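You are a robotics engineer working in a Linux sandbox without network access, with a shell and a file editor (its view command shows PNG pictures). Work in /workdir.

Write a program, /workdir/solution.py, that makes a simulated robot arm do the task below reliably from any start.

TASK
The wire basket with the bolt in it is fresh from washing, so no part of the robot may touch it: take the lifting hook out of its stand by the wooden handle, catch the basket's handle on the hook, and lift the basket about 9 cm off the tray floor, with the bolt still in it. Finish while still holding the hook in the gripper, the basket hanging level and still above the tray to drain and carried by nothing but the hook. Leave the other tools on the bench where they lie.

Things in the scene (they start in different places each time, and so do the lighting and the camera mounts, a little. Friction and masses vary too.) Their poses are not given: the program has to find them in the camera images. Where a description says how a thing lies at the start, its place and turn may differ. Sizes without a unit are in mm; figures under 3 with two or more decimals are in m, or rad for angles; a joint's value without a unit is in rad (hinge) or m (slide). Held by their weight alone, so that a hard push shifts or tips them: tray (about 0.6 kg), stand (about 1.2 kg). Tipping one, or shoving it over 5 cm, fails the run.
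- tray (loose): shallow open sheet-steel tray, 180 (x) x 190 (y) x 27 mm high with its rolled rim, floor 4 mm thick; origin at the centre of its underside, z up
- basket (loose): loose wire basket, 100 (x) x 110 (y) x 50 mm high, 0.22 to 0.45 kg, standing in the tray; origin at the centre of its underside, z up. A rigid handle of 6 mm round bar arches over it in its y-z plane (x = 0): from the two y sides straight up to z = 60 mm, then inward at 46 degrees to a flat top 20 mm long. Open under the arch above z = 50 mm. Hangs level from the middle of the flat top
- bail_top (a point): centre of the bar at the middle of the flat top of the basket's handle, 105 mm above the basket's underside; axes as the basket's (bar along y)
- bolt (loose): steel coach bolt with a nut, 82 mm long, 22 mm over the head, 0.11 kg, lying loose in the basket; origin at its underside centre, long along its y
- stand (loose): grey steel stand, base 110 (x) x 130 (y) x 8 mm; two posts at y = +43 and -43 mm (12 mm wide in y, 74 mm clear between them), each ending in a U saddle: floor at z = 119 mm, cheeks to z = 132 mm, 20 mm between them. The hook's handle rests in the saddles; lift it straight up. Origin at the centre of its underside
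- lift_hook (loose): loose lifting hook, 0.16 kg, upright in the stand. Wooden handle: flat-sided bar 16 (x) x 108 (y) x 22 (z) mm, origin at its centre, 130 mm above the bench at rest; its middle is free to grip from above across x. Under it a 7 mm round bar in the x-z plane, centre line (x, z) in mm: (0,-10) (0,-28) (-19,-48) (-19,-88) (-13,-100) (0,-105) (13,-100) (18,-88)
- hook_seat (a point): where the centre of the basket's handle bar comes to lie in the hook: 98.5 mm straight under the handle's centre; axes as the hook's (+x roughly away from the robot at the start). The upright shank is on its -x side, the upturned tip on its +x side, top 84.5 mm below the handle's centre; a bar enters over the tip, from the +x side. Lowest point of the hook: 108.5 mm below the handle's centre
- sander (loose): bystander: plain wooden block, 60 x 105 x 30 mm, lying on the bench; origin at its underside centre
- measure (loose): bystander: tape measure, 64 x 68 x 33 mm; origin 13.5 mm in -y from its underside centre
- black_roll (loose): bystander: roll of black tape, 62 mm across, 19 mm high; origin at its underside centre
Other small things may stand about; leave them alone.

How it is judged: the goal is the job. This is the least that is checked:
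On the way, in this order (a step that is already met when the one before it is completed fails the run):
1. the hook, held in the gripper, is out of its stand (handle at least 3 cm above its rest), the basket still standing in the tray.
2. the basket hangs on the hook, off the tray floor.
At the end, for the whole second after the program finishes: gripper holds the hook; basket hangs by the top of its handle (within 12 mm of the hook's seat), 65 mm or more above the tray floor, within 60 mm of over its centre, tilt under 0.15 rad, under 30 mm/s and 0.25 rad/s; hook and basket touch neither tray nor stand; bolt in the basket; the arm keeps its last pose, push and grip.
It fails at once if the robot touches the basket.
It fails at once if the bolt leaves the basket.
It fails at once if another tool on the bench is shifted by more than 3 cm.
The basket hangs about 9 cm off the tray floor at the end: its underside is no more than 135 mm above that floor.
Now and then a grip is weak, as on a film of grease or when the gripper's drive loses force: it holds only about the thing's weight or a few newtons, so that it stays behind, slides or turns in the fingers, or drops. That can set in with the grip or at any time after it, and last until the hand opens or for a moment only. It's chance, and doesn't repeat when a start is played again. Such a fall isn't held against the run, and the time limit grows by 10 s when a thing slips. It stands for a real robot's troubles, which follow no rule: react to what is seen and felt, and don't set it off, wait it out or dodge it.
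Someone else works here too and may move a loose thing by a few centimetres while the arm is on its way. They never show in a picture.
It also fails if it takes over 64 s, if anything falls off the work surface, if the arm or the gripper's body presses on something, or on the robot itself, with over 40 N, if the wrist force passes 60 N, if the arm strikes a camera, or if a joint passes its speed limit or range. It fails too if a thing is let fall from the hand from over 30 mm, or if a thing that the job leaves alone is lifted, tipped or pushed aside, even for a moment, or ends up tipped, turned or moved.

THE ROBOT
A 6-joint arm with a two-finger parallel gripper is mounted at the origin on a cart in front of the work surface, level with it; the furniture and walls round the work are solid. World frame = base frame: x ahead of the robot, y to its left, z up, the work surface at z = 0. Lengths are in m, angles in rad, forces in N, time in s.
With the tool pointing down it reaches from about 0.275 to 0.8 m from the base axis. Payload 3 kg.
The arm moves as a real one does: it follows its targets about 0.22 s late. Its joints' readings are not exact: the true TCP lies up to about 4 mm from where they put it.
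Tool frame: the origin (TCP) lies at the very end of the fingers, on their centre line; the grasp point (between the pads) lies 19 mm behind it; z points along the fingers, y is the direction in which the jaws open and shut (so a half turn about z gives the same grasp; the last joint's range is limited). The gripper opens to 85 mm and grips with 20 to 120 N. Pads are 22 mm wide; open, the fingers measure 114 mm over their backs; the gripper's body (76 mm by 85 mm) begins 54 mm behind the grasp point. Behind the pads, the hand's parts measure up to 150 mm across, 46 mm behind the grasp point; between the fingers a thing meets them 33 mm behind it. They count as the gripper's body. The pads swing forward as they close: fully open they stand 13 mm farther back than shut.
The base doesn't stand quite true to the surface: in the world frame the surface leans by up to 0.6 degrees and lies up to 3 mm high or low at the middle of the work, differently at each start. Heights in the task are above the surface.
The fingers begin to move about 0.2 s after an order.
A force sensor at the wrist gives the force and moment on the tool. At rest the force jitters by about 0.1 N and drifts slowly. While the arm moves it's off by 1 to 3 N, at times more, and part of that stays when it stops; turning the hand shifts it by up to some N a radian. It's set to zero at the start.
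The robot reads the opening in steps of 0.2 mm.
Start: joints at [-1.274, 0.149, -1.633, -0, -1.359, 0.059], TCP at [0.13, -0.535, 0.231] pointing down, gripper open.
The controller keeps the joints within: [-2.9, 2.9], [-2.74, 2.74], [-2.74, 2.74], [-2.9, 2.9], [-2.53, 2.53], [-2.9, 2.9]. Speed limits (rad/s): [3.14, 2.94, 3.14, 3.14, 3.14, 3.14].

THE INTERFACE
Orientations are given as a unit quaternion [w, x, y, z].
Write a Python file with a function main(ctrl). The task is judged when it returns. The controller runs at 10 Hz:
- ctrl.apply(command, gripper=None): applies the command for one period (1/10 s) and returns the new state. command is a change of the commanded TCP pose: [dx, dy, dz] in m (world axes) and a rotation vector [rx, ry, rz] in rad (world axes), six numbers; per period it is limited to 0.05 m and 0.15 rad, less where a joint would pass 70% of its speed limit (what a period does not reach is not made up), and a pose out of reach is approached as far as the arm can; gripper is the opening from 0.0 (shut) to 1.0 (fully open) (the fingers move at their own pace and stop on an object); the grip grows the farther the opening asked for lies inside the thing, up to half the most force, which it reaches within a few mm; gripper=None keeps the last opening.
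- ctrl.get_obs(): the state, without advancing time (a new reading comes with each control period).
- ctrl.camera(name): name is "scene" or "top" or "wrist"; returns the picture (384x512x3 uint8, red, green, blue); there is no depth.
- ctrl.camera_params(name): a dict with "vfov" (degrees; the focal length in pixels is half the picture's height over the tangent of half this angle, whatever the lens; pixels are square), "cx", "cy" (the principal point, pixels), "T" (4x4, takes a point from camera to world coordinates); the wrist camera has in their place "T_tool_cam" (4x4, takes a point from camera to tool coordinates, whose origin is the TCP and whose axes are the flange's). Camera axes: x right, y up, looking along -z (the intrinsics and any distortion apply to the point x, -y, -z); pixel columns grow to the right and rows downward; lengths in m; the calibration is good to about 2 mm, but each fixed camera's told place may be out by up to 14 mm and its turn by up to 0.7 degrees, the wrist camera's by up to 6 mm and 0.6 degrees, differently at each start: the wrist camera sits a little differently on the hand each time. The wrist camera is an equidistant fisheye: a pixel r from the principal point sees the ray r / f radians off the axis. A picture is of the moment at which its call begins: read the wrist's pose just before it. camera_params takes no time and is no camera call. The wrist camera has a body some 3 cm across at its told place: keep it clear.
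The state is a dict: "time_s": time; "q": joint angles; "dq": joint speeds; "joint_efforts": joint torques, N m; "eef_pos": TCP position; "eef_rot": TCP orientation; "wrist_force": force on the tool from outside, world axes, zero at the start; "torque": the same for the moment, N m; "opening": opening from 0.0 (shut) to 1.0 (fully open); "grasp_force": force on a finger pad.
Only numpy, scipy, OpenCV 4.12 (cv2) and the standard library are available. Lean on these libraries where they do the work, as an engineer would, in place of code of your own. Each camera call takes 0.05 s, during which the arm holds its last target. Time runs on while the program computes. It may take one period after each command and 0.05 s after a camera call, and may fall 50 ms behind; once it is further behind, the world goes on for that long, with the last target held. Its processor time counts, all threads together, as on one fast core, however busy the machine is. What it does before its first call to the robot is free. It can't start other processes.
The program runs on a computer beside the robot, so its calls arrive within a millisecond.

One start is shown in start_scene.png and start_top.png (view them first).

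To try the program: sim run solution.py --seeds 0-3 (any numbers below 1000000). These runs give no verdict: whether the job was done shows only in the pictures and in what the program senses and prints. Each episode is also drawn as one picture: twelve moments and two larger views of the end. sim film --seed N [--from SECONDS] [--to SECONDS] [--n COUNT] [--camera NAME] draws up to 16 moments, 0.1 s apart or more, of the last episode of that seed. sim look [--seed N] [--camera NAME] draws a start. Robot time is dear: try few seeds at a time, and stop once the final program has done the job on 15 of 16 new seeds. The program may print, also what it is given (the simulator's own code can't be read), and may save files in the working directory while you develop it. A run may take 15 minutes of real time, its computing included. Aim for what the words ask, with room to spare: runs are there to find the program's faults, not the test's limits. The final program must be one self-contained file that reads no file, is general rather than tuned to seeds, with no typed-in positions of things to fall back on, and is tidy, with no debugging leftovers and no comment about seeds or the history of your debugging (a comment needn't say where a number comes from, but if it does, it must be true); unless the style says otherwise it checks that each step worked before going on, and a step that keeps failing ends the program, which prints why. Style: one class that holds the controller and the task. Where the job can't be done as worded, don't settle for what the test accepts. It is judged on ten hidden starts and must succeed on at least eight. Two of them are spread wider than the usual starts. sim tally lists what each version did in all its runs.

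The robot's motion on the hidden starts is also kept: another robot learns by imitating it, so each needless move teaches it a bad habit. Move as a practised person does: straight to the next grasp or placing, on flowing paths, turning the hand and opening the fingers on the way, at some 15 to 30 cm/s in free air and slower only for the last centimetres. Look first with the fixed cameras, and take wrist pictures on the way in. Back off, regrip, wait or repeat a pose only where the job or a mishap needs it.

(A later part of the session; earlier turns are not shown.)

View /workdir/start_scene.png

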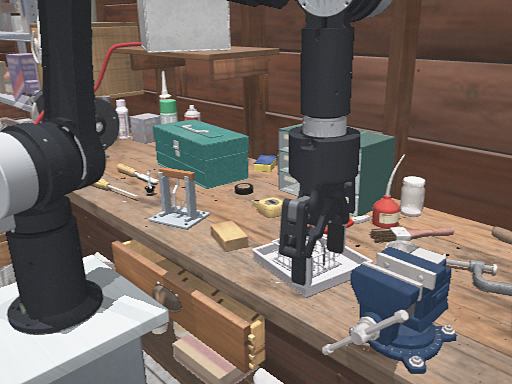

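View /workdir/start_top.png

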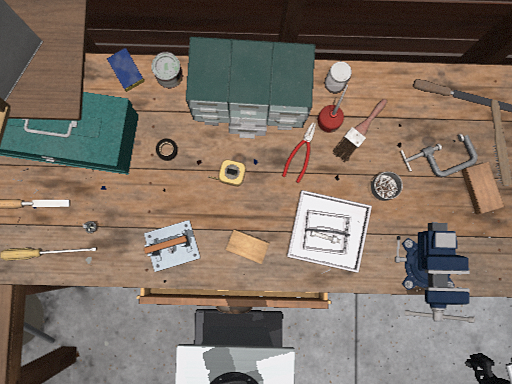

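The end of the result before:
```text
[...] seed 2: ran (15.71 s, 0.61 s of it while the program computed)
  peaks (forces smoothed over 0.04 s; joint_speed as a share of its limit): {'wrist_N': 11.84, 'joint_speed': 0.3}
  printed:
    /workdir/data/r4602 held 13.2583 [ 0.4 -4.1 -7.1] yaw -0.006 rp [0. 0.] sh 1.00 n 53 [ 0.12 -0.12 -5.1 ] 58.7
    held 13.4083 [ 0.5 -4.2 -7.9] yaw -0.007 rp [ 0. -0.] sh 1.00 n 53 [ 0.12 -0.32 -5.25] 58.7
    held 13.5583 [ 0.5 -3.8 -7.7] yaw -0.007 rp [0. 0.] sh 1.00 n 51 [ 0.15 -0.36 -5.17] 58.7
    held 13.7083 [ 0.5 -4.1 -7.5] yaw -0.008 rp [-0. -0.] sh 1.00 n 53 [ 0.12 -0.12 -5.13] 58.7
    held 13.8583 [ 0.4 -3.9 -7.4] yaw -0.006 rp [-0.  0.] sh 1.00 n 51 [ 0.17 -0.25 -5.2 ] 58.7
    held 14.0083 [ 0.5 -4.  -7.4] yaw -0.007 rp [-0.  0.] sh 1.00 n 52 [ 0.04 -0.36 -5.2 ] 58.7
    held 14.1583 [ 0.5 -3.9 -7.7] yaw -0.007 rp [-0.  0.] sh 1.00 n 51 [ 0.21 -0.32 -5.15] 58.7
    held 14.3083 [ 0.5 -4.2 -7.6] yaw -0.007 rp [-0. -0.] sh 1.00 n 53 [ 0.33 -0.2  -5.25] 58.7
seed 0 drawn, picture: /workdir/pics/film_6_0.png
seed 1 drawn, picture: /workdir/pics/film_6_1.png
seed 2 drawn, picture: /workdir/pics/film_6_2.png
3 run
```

```bash
cd /workdir; cat data/r0681.txt; cat data/r4602.txt
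```

View /workdir/pics/film_6_0.png

View /workdir/pics/film_6_2.png

```text
[ 0.416 -0.168  0.13 ] [0.5421 0.1842 0.0047] [0.553  0.1795 0.0087] -0.17396489776528212
hook 2.8917 [ 414.1 -168.1  124.1] yaw 0.191 rp [0. 0.] sh 1.00 n 28
hook 3.0417 [ 413.9 -168.6  122.5] yaw 0.192 rp [0. 0.] sh 1.00 n 37
hook 3.1917 [ 413.5 -169.4  123.2] yaw 0.193 rp [ 0.001 -0.   ] sh 1.00 n 43
hook 3.3417 [ 413.1 -170.   128.6] yaw 0.192 rp [ 0. -0.] sh 1.00 n 43
hook 3.4917 [ 413.  -169.9  127.1] yaw 0.192 rp [ 0. -0.] sh 1.00 n 42
hook 3.6417 [ 412.8 -169.8  126.8] yaw 0.192 rp [ 0. -0.] sh 1.00 n 38
hook 3.7917 [ 412.7 -169.9  127.5] yaw 0.192 rp [ 0. -0.] sh 1.00 n 34
hook 3.9417 [ 412.5 -169.8  127.6] yaw 0.193 rp [ 0. -0.] sh 1.00 n 31
hook 4.0917 [ 412.3 -169.7  127.1] yaw 0.194 rp [ 0. -0.] sh 1.00 n 28
hook 4.2417 [ 412.2 -169.7  127.2] yaw 0.194 rp [ 0. -0.] sh 1.00 n 26
[[-0.     -1.      0.0002 -0.0003]
 [-1.     -0.     -0.0005  0.    ]
 [ 0.0005 -0.0002 -1.     -0.0203]
 [ 0.      0.      0.      1.    ]]
held 4.9917 [-0.  -1.5 -1.3] yaw 0.019 rp [ 0. -0.] sh 1.00 n 49 [ 0.77 -0.36  3.05] 59.9
held 5.1417 [-0.1 -1.4 -1.2] yaw 0.006 rp [ 0. -0.] sh 1.00 n 49 [ 0.38 -0.41 -1.15] 5.6
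held 5.2917 [-0.1 -1.4 -1.2] yaw 0.005 rp [ 0. -0.] sh 1.00 n 49 [ 1.69  0.02 -1.73] 1.9
held 5.4417 [ 0.1 -2.1 -9.9] yaw 0.020 rp [ 0. -0.] sh 1.00 n 52 [-0.39 -0.02 -0.31] 5.1
held 5.5917 [  0.4  -0.1 -39.3] yaw 0.004 rp [-0. -0.] sh 0.89 n 51 [-0.99  0.76  0.55] 0.0
held 5.7417 [  0.    8.9 -64.2] yaw 0.003 rp [ 0. -0.] sh 0.92 n 56 [ 0.46 -0.66  1.15] 0.0
held 5.8917 [ 2.5 -0.9 -0.1] yaw -0.003 rp [-0. -0.] sh 0.43 n 19 [-0.   -1.14  1.2 ] 0.0
held 6.0417 [2.7 0.3 0.2] yaw -0.001 rp [-0. -0.] sh 0.46 n 22 [ 0.36 -0.58  0.6 ] 0.0
held 6.1917 [2.5 2.1 0.4] yaw -0.004 rp [-0. -0.] sh 0.43 n 19 [-0.48 -1.46  0.28] 0.0
held 6.3417 [ 0.6 -6.  -0.8] yaw 0.007 rp [-0.  0.] sh 0.45 n 23 [-1.   -1.3   0.57] 0.0
held 6.4917 [-4.  -5.7 -0. ] yaw 0.029 rp [-0. -0.] sh 0.39 n 20 [-1.64 -0.5  -1.73] 0.0
held 6.6417 [ 1.8 -1.9  0. ] yaw 0.002 rp [-0.  0.] sh 0.06 n 3 [ 0.35 -0.9   0.29] 0.0
held 6.7917 [ 2.1 -2.5 -0.2] yaw 0.003 rp [-0.  0.] sh 0.10 n 5 [-0.16 -1.1  -0.5 ] 0.0
held 6.9417 [-1.9 -5.7 13.6] yaw 0.080 rp [-0. -0.] sh 0.58 n 26 [-0.02 -0.03  0.69] 0.0
held 7.0917 [2.1 4.  4.5] yaw -0.001 rp [-0. -0.] sh 0.07 n 3 [-0.62  0.22  0.95] 0.0
held 7.2417 [0.3 0.6 0.1] yaw 0.027 rp [-0.  0.] sh 0.32 n 15 [ 0.29  0.53 -1.17] 0.0
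held 7.3917 [-0.5 -3.1  3.7] yaw -0.000 rp [-0. -0.] sh 0.22 n 10 [-0.32  0.88  2.1 ] 0.0
held 7.5417 [ 1.8 -0.   0.6] yaw -0.000 rp [-0.  0.] sh 0.06 n 3 [ 0.6   1.13 -0.46] 0.0
   basket 7.5417 [541.6 173.9  11.6] yaw -0.178 rp [-0.  0.] sh 0.62 n 28 [0.5337 0.1855 0.0006]
held 7.6917 [0.4 0.  0.2] yaw 0.001 rp [-0. -0.] sh 0.04 n 2 [-0.37  0.7   0.53] 0.0
   basket 7.6917 [543.4 183.5  11.4] yaw -0.158 rp [-0.002  0.001] sh 0.66 n 37 [0.5338 0.1851 0.0008]
held 7.8417 [ 0.6 -3.  -0.1] yaw 0.001 rp [-0.  0.] sh 0.12 n 6 [0.66 0.31 0.55] 0.0
   basket 7.8417 [543.6 183.   10.1] yaw -0.159 rp [-0.001  0.003] sh 0.59 n 41 [0.5339 0.1851 0.0009]
held 7.9917 [ 1.1 -1.8  0.2] yaw 0.001 rp [ 0. -0.] sh 0.06 n 3 [-0.57 -0.48  0.79] 0.0
   basket 7.9917 [544.9 189.    8.2] yaw -0.142 rp [0.    0.004] sh 0.54 n 38 [0.5338 0.185  0.0011]
held 8.1417 [ 0.4 -6.3 -0.2] yaw 0.000 rp [ 0. -0.] sh 0.06 n 3 [-0.8  -0.56  0.13] 0.0
   basket 8.1417 [545.1 185.5   4.6] yaw -0.157 rp [0.001 0.003] sh 0.53 n 39 [0.5338 0.1851 0.0011]
held 8.2917 [2.4 0.6 0.8] yaw 0.002 rp [ 0. -0.] sh 0.06 n 3 [ 1.07 -0.1  -0.48] 0.0
   basket 8.2917 [544.6 188.8   8.2] yaw -0.140 rp [0.    0.002] sh 0.64 n 47 [0.5336 0.185  0.0008]
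held 8.4417 [-0.  0. -0.] yaw -0.000 rp [0. 0.] sh 0.00 n 0 [-0.44 -0.65 -0.29] 0.0
   basket 8.4417 [540.8 189.7   7.2] yaw -0.123 rp [-0.039  0.002] sh 0.51 n 41 [0.5335 0.185  0.0007]
held 8.5917 [-1.1  0.  -0.3] yaw -0.000 rp [0. 0.] sh 0.00 n 0 [ 0.34 -0.33 -0.98] 0.0
   basket 8.5917 [550.1 213.3 -10.6] yaw -0.061 rp [0.    0.002] sh 0.58 n 25 [0.5333 0.185  0.0008]
held 8.7417 [-1.7  0.  -0.4] yaw -0.001 rp [0. 0.] sh 0.00 n 0 [ 0.5  -0.01 -0.17] 0.0
   basket 8.7417 [543.7 188.8   8.9] yaw -0.127 rp [0.001 0.001] sh 0.52 n 35 [0.5331 0.1851 0.0009]
held 8.8917 [0.1 0.  0. ] yaw 0.000 rp [-0. -0.] sh 0.00 n 0 [-0.38 -0.85 -0.1 ] 0.0
   basket 8.8917 [544.5 189.2   7. ] yaw -0.133 rp [0.004 0.001] sh 0.72 n 44 [0.5332 0.1851 0.001 ]
held 9.0417 [1.  0.  0.4] yaw 0.001 rp [-0. -0.] sh 0.00 n 0 [-0.7   0.06  0.44] 0.0
   basket 9.0417 [545.3 190.1  -9.7] yaw -0.139 rp [-0.021  0.   ] sh 0.67 n 43 [0.5331 0.1852 0.001 ]
held 9.1917 [-1.9  0.  -0.4] yaw -0.001 rp [0. 0.] sh 0.00 n 0 [ 0.5  -0.8   0.05] 0.0
   basket 9.1917 [542.7 190.3  -3.7] yaw -0.134 rp [-0.035  0.001] sh 0.66 n 50 [0.5331 0.1851 0.001 ]
held 9.3417 [-2.3  0.7 -0.3] yaw -0.002 rp [ 0. -0.] sh 0.17 n 8 [0.9  0.19 0.11] 0.0
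held 9.4917 [1.4 0.5 0.1] yaw 0.002 rp [0. 0.] sh 0.00 n 0 [-0.34 -0.13 -0.1 ] 0.0
held 9.6417 [ 0.6 -1.3 -0.2] yaw 0.002 rp [-0.  0.] sh 0.02 n 1 [ 0.26 -0.32  0.11] 0.0
held 9.7917 [-0.9  0.4  0.2] yaw -0.001 rp [ 0. -0.] sh 0.02 n 1 [-0.03  0.11 -0.02] 0.0
held 9.9417 [-0.9  1.2  0.3] yaw -0.000 rp [ 0. -0.] sh 0.02 n 1 [-0.14  0.33 -0.65] 0.0
held 10.0917 [ 0.6  0.  -0. ] yaw 0.001 rp [-0.  0.] sh 0.02 n 1 [0.54 0.12 0.08] 0.0
held 10.2417 [ 1.1 -1.3 -0.3] yaw 0.001 rp [-0.  0.] sh 0.00 n 0 [-0.51  0.48  0.14] 0.0
held 10.3917 [ 0.2  0.1 -0. ] yaw 0.001 rp [-0. -0.] sh 0.04 n 2 [ 0.18  0.21 -0.49] 0.0
held 10.5417 [ 1.  -3.  -0.4] yaw 0.001 rp [-0.  0.] sh 0.02 n 1 [ 0.67 -0.31  0.06] 0.0
held 10.6917 [ 0.7 -3.4 -0.4] yaw 0.001 rp [-0. -0.] sh 0.00 n 0 [ 0.84 -0.3   0.35] 0.0
held 10.8417 [ 0.5 -0.6 -0.1] yaw 0.001 rp [-0.  0.] sh 0.06 n 3 [-0.01 -0.54 -0.99] 0.0
held 10.9917 [0.4 0.2 0. ] yaw 0.001 rp [0. 0.] sh 0.04 n 2 [ 0.1  -0.19 -0.55] 0.0
held 11.1417 [2.1 0.8 0.1] yaw 0.002 rp [ 0. -0.] sh 0.04 n 2 [-0.75 -0.04  0.08] 0.0
held 11.2917 [1.8 0.3 0. ] yaw 0.002 rp [ 0. -0.] sh 0.02 n 1 [-0.42 -0.46 -0.08] 0.0
held 11.4417 [1.8 0.4 0.1] yaw 0.002 rp [ 0. -0.] sh 0.09 n 4 [ 0.16 -0.82 -1.17] 0.0
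held 11.5917 [1.7 0.9 0.1] yaw 0.002 rp [ 0. -0.] sh 0.00 n 0 [-0.11  0.25  0.32] 0.0
held 11.7417 [ 0.2  0.  -0. ] yaw 0.000 rp [-0.  0.] sh 0.02 n 1 [ 0.49 -0.68 -0.01] 0.0
held 11.8917 [2.1 0.7 0.1] yaw 0.002 rp [ 0. -0.] sh 0.09 n 4 [ 0.55 -0.32 -0.4 ] 0.0
held 12.0417 [2.1 0.3 0. ] yaw 0.002 rp [ 0. -0.] sh 0.00 n 0 [ 0.33 -0.11 -0.31] 0.0
held 12.1917 [1.7 0.4 0. ] yaw 0.002 rp [ 0. -0.] sh 0.00 n 0 [ 0.37 -0.08 -0.32] 0.0
held 12.3417 [ 2.4 -0.3 -0. ] yaw 0.002 rp [ 0. -0.] sh 0.09 n 4 [ 0.35 -0.   -0.31] 0.0
held 12.4917 [2.1 0.3 0. ] yaw 0.002 rp [ 0. -0.] sh 0.04 n 2 [ 0.3   0.1  -0.14] 0.0
held 12.6417 [1.7 0.3 0. ] yaw 0.001 rp [-0. -0.] sh 0.00 n 0 [ 0.33  0.03 -0.17] 0.0
held 12.7917 [ 2.3 -0.  -0. ] yaw 0.002 rp [0. 0.] sh 0.06 n 3 [ 0.36  0.13 -0.25] 0.0
held 12.9417 [1.6 0.2 0. ] yaw 0.001 rp [0. 0.] sh 0.00 n 0 [ 0.26 -0.09 -0.2 ] 0.0
held 13.0917 [1.7 2.4 0.3] yaw 0.001 rp [-0. -0.] sh 0.09 n 4 [ 0.35 -0.02 -0.14] 0.0
held 13.2417 [2.3 0.1 0. ] yaw 0.002 rp [ 0. -0.] sh 0.02 n 1 [ 0.34 -0.11 -0.08] 0.0
held 13.3917 [ 1.9  0.1 -0. ] yaw 0.002 rp [-0.  0.] sh 0.02 n 1 [ 0.45 -0.13 -0.06] 0.0
held 13.5417 [2.3 0.2 0. ] yaw 0.002 rp [ 0. -0.] sh 0.02 n 1 [ 0.23 -0.18 -0.09] 0.0
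held 13.6917 [2.1 0.1 0. ] yaw 0.002 rp [ 0. -0.] sh 0.02 n 1 [ 0.41 -0.01 -0.  ] 0.0
held 13.8417 [2.  0.3 0. ] yaw 0.002 rp [ 0. -0.] sh 0.02 n 1 [ 0.34 -0.14 -0.18] 0.0
held 13.9917 [ 1.8  0.1 -0. ] yaw 0.001 rp [-0.  0.] sh 0.02 n 1 [ 0.34 -0.18 -0.03] 0.0
held 14.1417 [ 2.3 -0.4 -0.1] yaw 0.002 rp [ 0. -0.] sh 0.00 n 0 [ 0.36 -0.12 -0.25] 0.0
held 14.2917 [2.2 0.1 0. ] yaw 0.002 rp [ 0. -0.] sh 0.06 n 3 [ 0.34  0.   -0.15] 0.0
[ 0.512 -0.16   0.13 ] [0.5619 0.19   0.0063] [0.5623 0.1776 0.0103] -0.2974918698942545
hook 3.2083 [ 502.8 -158.7  119.1] yaw -0.353 rp [ 0. -0.] sh 1.00 n 28
hook 3.3583 [ 501.5 -160.1  123.2] yaw -0.355 rp [0. 0.] sh 1.00 n 38
hook 3.5083 [ 501.4 -160.3  121. ] yaw -0.356 rp [-0.  0.] sh 1.00 n 44
hook 3.6583 [ 501.2 -161.   125.4] yaw -0.354 rp [-0.  0.] sh 1.00 n 42
hook 3.8083 [ 501.1 -161.   125.3] yaw -0.355 rp [-0.001  0.   ] sh 1.00 n 39
hook 3.9583 [ 501.2 -161.1  125.9] yaw -0.355 rp [-0.  0.] sh 1.00 n 34
hook 4.1083 [ 501.4 -161.1  125.8] yaw -0.356 rp [-0. -0.] sh 1.00 n 30
hook 4.2583 [ 501.6 -161.2  127. ] yaw -0.357 rp [-0. -0.] sh 1.00 n 27
hook 4.4083 [ 501.6 -161.3  128. ] yaw -0.357 rp [-0.001  0.   ] sh 1.00 n 25
[[ 0.     -1.     -0.0001 -0.0002]
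 [-1.      0.     -0.0007  0.    ]
 [ 0.0007  0.0001 -1.     -0.0202]
 [ 0.      0.      0.      1.    ]]
held 5.1583 [ 0.4 -4.5 -6.1] yaw -0.005 rp [-0. -0.] sh 1.00 n 53 [-1.15  0.24 12.01] 61.2
held 5.3083 [ 0.4 -4.5 -6.1] yaw -0.006 rp [-0. -0.] sh 1.00 n 53 [-0.9   0.29 11.89] 61.2
held 5.4583 [ 0.4 -4.5 -6.3] yaw -0.006 rp [-0. -0.] sh 1.00 n 53 [-1.2  -0.22 -3.87] 59.1
held 5.6083 [ 0.4 -4.5 -6.1] yaw -0.006 rp [-0. -0.] sh 1.00 n 53 [-0.61  0.77 -0.92] 59.1
held 5.7583 [ 0.4 -4.4 -6.5] yaw -0.005 rp [-0. -0.] sh 1.00 n 53 [ 0.9  -1.21 -1.12] 59.1
held 5.9083 [ 0.4 -4.3 -7.2] yaw -0.005 rp [-0. -0.] sh 1.00 n 53 [ 0.35 -1.98 -0.81] 59.1
held 6.0583 [ 0.3 -4.3 -7.3] yaw -0.004 rp [-0. -0.] sh 1.00 n 53 [-0.81 -0.39  0.16] 59.1
held 6.2083 [ 0.3 -4.2 -6.8] yaw -0.004 rp [0. 0.] sh 1.00 n 52 [-0.27 -0.55 -1.42] 59.1
held 6.3583 [ 0.3 -4.3 -7.2] yaw -0.003 rp [0. 0.] sh 1.00 n 53 [-0.96 -0.23 -2.03] 59.1
held 6.5083 [ 0.4 -4.2 -7.4] yaw -0.006 rp [-0. -0.] sh 1.00 n 53 [ 0.32 -1.47 -0.9 ] 59.1
held 6.6583 [ 0.4 -4.3 -7.3] yaw -0.006 rp [ 0. -0.] sh 1.00 n 53 [-1.24 -2.05 -2.86] 59.1
held 6.8083 [ 0.4 -4.3 -7.4] yaw -0.006 rp [-0. -0.] sh 1.00 n 53 [ 2.29  0.48 -0.26] 59.2
held 6.9583 [ 0.4 -4.3 -7.1] yaw -0.006 rp [-0. -0.] sh 1.00 n 53 [ 0.55 -0.42 -1.03] 59.2
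held 7.1083 [ 0.4 -4.1 -6.4] yaw -0.005 rp [-0.  0.] sh 1.00 n 53 [ 0.9  -0.03 -0.85] 59.2
held 7.2583 [ 0.4 -3.8 -6.8] yaw -0.005 rp [0. 0.] sh 0.90 n 46 [-0.03 -1.27 -0.6 ] 59.2
held 7.4083 [ 0.3 -2.8 -7.4] yaw -0.000 rp [0. 0.] sh 0.86 n 44 [-0.15 -1.4  -2.17] 59.2
held 7.5583 [ 0.3 -4.2 -7. ] yaw -0.004 rp [0. 0.] sh 0.94 n 50 [ 1.19  0.28 -1.13] 59.2
held 7.7083 [ 0.4 -4.  -7.1] yaw -0.006 rp [-0.  0.] sh 1.00 n 51 [-0.25  0.08 -1.85] 59.2
   basket 7.7083 [511.9 218.9 -32.6] yaw -0.247 rp [0.    0.001] sh 0.71 n 27 [ 0.5473  0.1873 -0.0027]
held 7.8583 [ 0.4 -4.2 -7.6] yaw -0.004 rp [0. 0.] sh 1.00 n 53 [-0.76 -0.13 -1.03] 59.2
   basket 7.8583 [513.4 219.7 -25.2] yaw -0.244 rp [0.    0.001] sh 0.67 n 29 [ 0.5471  0.1868 -0.0026]
held 8.0083 [ 0.4 -4.3 -6.1] yaw -0.005 rp [-0. -0.] sh 1.00 n 53 [0.13 0.17 0.33] 59.2
   basket 8.0083 [521.7 181.7  -2.6] yaw 0.373 rp [0.    0.002] sh 0.15 n 11 [ 0.547   0.1865 -0.0024]
held 8.1583 [ 0.4 -4.3 -6.2] yaw -0.004 rp [-0. -0.] sh 1.00 n 53 [ 0.04 -0.83 -0.77] 59.2
   basket 8.1583 [523.5 178.8   1.1] yaw 0.330 rp [-0.     0.002] sh 0.13 n 10 [ 0.5474  0.1865 -0.0024]
held 8.3083 [ 0.3 -4.3 -6.3] yaw -0.003 rp [ 0. -0.] sh 1.00 n 53 [-0.26  0.55 -2.23] 59.2
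   basket 8.3083 [520.9 177.8   9.3] yaw 0.327 rp [0.002 0.001] sh 0.15 n 11 [ 0.5472  0.1864 -0.0029]
held 8.4583 [ 0.5 -4.2 -7.4] yaw -0.007 rp [-0.  0.] sh 1.00 n 53 [ 1.31 -0.73 -2.13] 59.2
   basket 8.4583 [551.3 186.9   2.7] yaw -0.264 rp [-0.001  0.003] sh 0.76 n 58 [ 0.5473  0.1864 -0.0029]
held 8.6083 [ 0.4 -4.1 -7.8] yaw -0.006 rp [-0. -0.] sh 1.00 n 53 [ 0.23 -0.43 -2.83] 59.2
   basket 8.6083 [551.3 186.8   1.7] yaw -0.268 rp [-0.004  0.001] sh 0.76 n 57 [ 0.5474  0.1865 -0.0027]
held 8.7583 [ 0.5 -4.  -7. ] yaw -0.007 rp [-0.  0.] sh 1.00 n 51 [ 0.29 -0.23 -1.94] 59.2
   basket 8.7583 [551.6 187.    1.6] yaw -0.268 rp [-0.003  0.001] sh 0.80 n 55 [ 0.5475  0.1865 -0.0025]
held 8.9083 [ 0.4 -4.2 -7. ] yaw -0.007 rp [-0. -0.] sh 1.00 n 53 [-0.25  0.07 -1.13] 59.2
   basket 8.9083 [551.5 187.    1.9] yaw -0.270 rp [-0.003  0.001] sh 0.84 n 57 [ 0.5475  0.1865 -0.0023]
held 9.0583 [ 0.4 -4.1 -7.6] yaw -0.006 rp [-0. -0.] sh 1.00 n 53 [-0.62 -0.94 -1.84] 59.2
   basket 9.0583 [551.8 186.9   1.2] yaw -0.270 rp [-0.002  0.   ] sh 0.84 n 58 [ 0.5476  0.1865 -0.0023]
held 9.2083 [ 0.4 -3.7 -7.1] yaw -0.006 rp [-0.  0.] sh 1.00 n 51 [ 0.65  0.16 -2.81] 59.2
   basket 9.2083 [551.8 186.8   1.4] yaw -0.269 rp [-0.002  0.   ] sh 0.82 n 55 [ 0.5476  0.1866 -0.0023]
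held 9.3583 [ 0.4 -4.4 -5.9] yaw -0.004 rp [-0. -0.] sh 1.00 n 53 [ 0.47  0.11 -0.85] 59.2
held 9.5083 [ 0.4 -3.5 -6.9] yaw -0.005 rp [0. 0.] sh 0.84 n 43 [-0.11 -0.75 -1.96] 59.2
held 9.6583 [ 0.4 -4.2 -7.9] yaw -0.006 rp [ 0. -0.] sh 1.00 n 53 [ 0.42 -0.34 -1.45] 59.2
held 9.8083 [ 0.4 -4.  -7.6] yaw -0.006 rp [-0. -0.] sh 1.00 n 51 [-0.05 -0.33 -2.08] 59.2
held 9.9583 [ 0.4 -4.1 -7.4] yaw -0.006 rp [ 0. -0.] sh 1.00 n 51 [-0.02 -0.66 -1.97] 59.2
held 10.1083 [ 0.5 -4.1 -8.1] yaw -0.007 rp [-0. -0.] sh 1.00 n 53 [ 0.18 -0.64 -1.83] 59.2
held 10.2583 [ 0.4 -4.2 -8. ] yaw -0.006 rp [-0. -0.] sh 1.00 n 53 [-0.06 -0.75 -1.38] 59.2
held 10.4083 [ 0.5 -4.2 -7.4] yaw -0.007 rp [-0. -0.] sh 0.88 n 45 [-0.24 -0.34 -1.62] 59.2
held 10.5583 [ 0.4 -3.9 -7.4] yaw -0.006 rp [-0.  0.] sh 1.00 n 51 [ 0.07 -0.23 -1.92] 59.2
held 10.7083 [ 0.4 -4.1 -7.9] yaw -0.006 rp [-0. -0.] sh 1.00 n 53 [ 0.58  0.64 -5.65] 58.7
held 10.8583 [ 0.4 -4.2 -7.9] yaw -0.006 rp [ 0. -0.] sh 1.00 n 53 [-0.37 -0.64 -4.9 ] 58.7
held 11.0083 [ 0.5 -4.2 -7.9] yaw -0.008 rp [-0. -0.] sh 1.00 n 53 [ 0.14 -0.53 -4.94] 58.7
held 11.1583 [ 0.4 -4.  -7.4] yaw -0.006 rp [-0.  0.] sh 1.00 n 51 [ 0.09  0.39 -5.  ] 58.7
held 11.3083 [ 0.4 -4.3 -7.5] yaw -0.007 rp [ 0. -0.] sh 1.00 n 53 [-0.43 -0.37 -5.  ] 58.7
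held 11.4583 [ 0.5 -4.  -7.5] yaw -0.007 rp [-0.  0.] sh 1.00 n 51 [ 0.06 -0.02 -4.63] 58.7
held 11.6083 [ 0.5 -4.  -7.4] yaw -0.007 rp [-0.  0.] sh 1.00 n 51 [-0.25  0.03 -5.16] 58.7
held 11.7583 [ 0.5 -3.8 -6.5] yaw -0.007 rp [0. 0.] sh 1.00 n 51 [ 0.4   0.27 -4.74] 58.7
held 11.9083 [ 0.4 -4.2 -7.7] yaw -0.007 rp [-0. -0.] sh 1.00 n 53 [ 0.26  0.08 -5.02] 58.7
held 12.0583 [ 0.4 -4.1 -7.4] yaw -0.006 rp [-0. -0.] sh 1.00 n 53 [ 0.05 -0.26 -5.21] 58.7
held 12.2083 [ 0.5 -3.9 -7.3] yaw -0.007 rp [0. 0.] sh 1.00 n 51 [ 0.21 -0.36 -5.21] 58.7
held 12.3583 [ 0.5 -4.2 -7.6] yaw -0.007 rp [ 0. -0.] sh 1.00 n 53 [ 0.17 -0.06 -5.2 ] 58.7
held 12.5083 [ 0.4 -4.1 -7.6] yaw -0.006 rp [-0. -0.] sh 1.00 n 52 [ 0.22 -0.14 -5.08] 58.7
held 12.6583 [ 0.4 -4.  -7.3] yaw -0.006 rp [-0.  0.] sh 1.00 n 51 [ 0.1  -0.19 -5.14] 58.7
held 12.8083 [ 0.4 -4.1 -7.6] yaw -0.007 rp [-0. -0.] sh 1.00 n 53 [ 0.06 -0.38 -5.15] 58.7
held 12.9583 [ 0.5 -4.2 -7.5] yaw -0.008 rp [-0. -0.] sh 1.00 n 53 [ 0.38 -0.25 -5.2 ] 58.7
held 13.1083 [ 0.5 -4.2 -8. ] yaw -0.007 rp [-0. -0.] sh 1.00 n 53 [ 0.33 -0.18 -5.1 ] 58.7
held 13.2583 [ 0.4 -4.1 -7.1] yaw -0.006 rp [0. 0.] sh 1.00 n 53 [ 0.12 -0.12 -5.1 ] 58.7
held 13.4083 [ 0.5 -4.2 -7.9] yaw -0.007 rp [ 0. -0.] sh 1.00 n 53 [ 0.12 -0.32 -5.25] 58.7
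held 13.5583 [ 0.5 -3.8 -7.7] yaw -0.007 rp [0. 0.] sh 1.00 n 51 [ 0.15 -0.36 -5.17] 58.7
held 13.7083 [ 0.5 -4.1 -7.5] yaw -0.008 rp [-0. -0.] sh 1.00 n 53 [ 0.12 -0.12 -5.13] 58.7
held 13.8583 [ 0.4 -3.9 -7.4] yaw -0.006 rp [-0.  0.] sh 1.00 n 51 [ 0.17 -0.25 -5.2 ] 58.7
held 14.0083 [ 0.5 -4.  -7.4] yaw -0.007 rp [-0.  0.] sh 1.00 n 52 [ 0.04 -0.36 -5.2 ] 58.7
held 14.1583 [ 0.5 -3.9 -7.7] yaw -0.007 rp [-0.  0.] sh 1.00 n 51 [ 0.21 -0.32 -5.15] 58.7
held 14.3083 [ 0.5 -4.2 -7.6] yaw -0.007 rp [-0. -0.] sh 1.00 n 53 [ 0.33 -0.2  -5.25] 58.7
```

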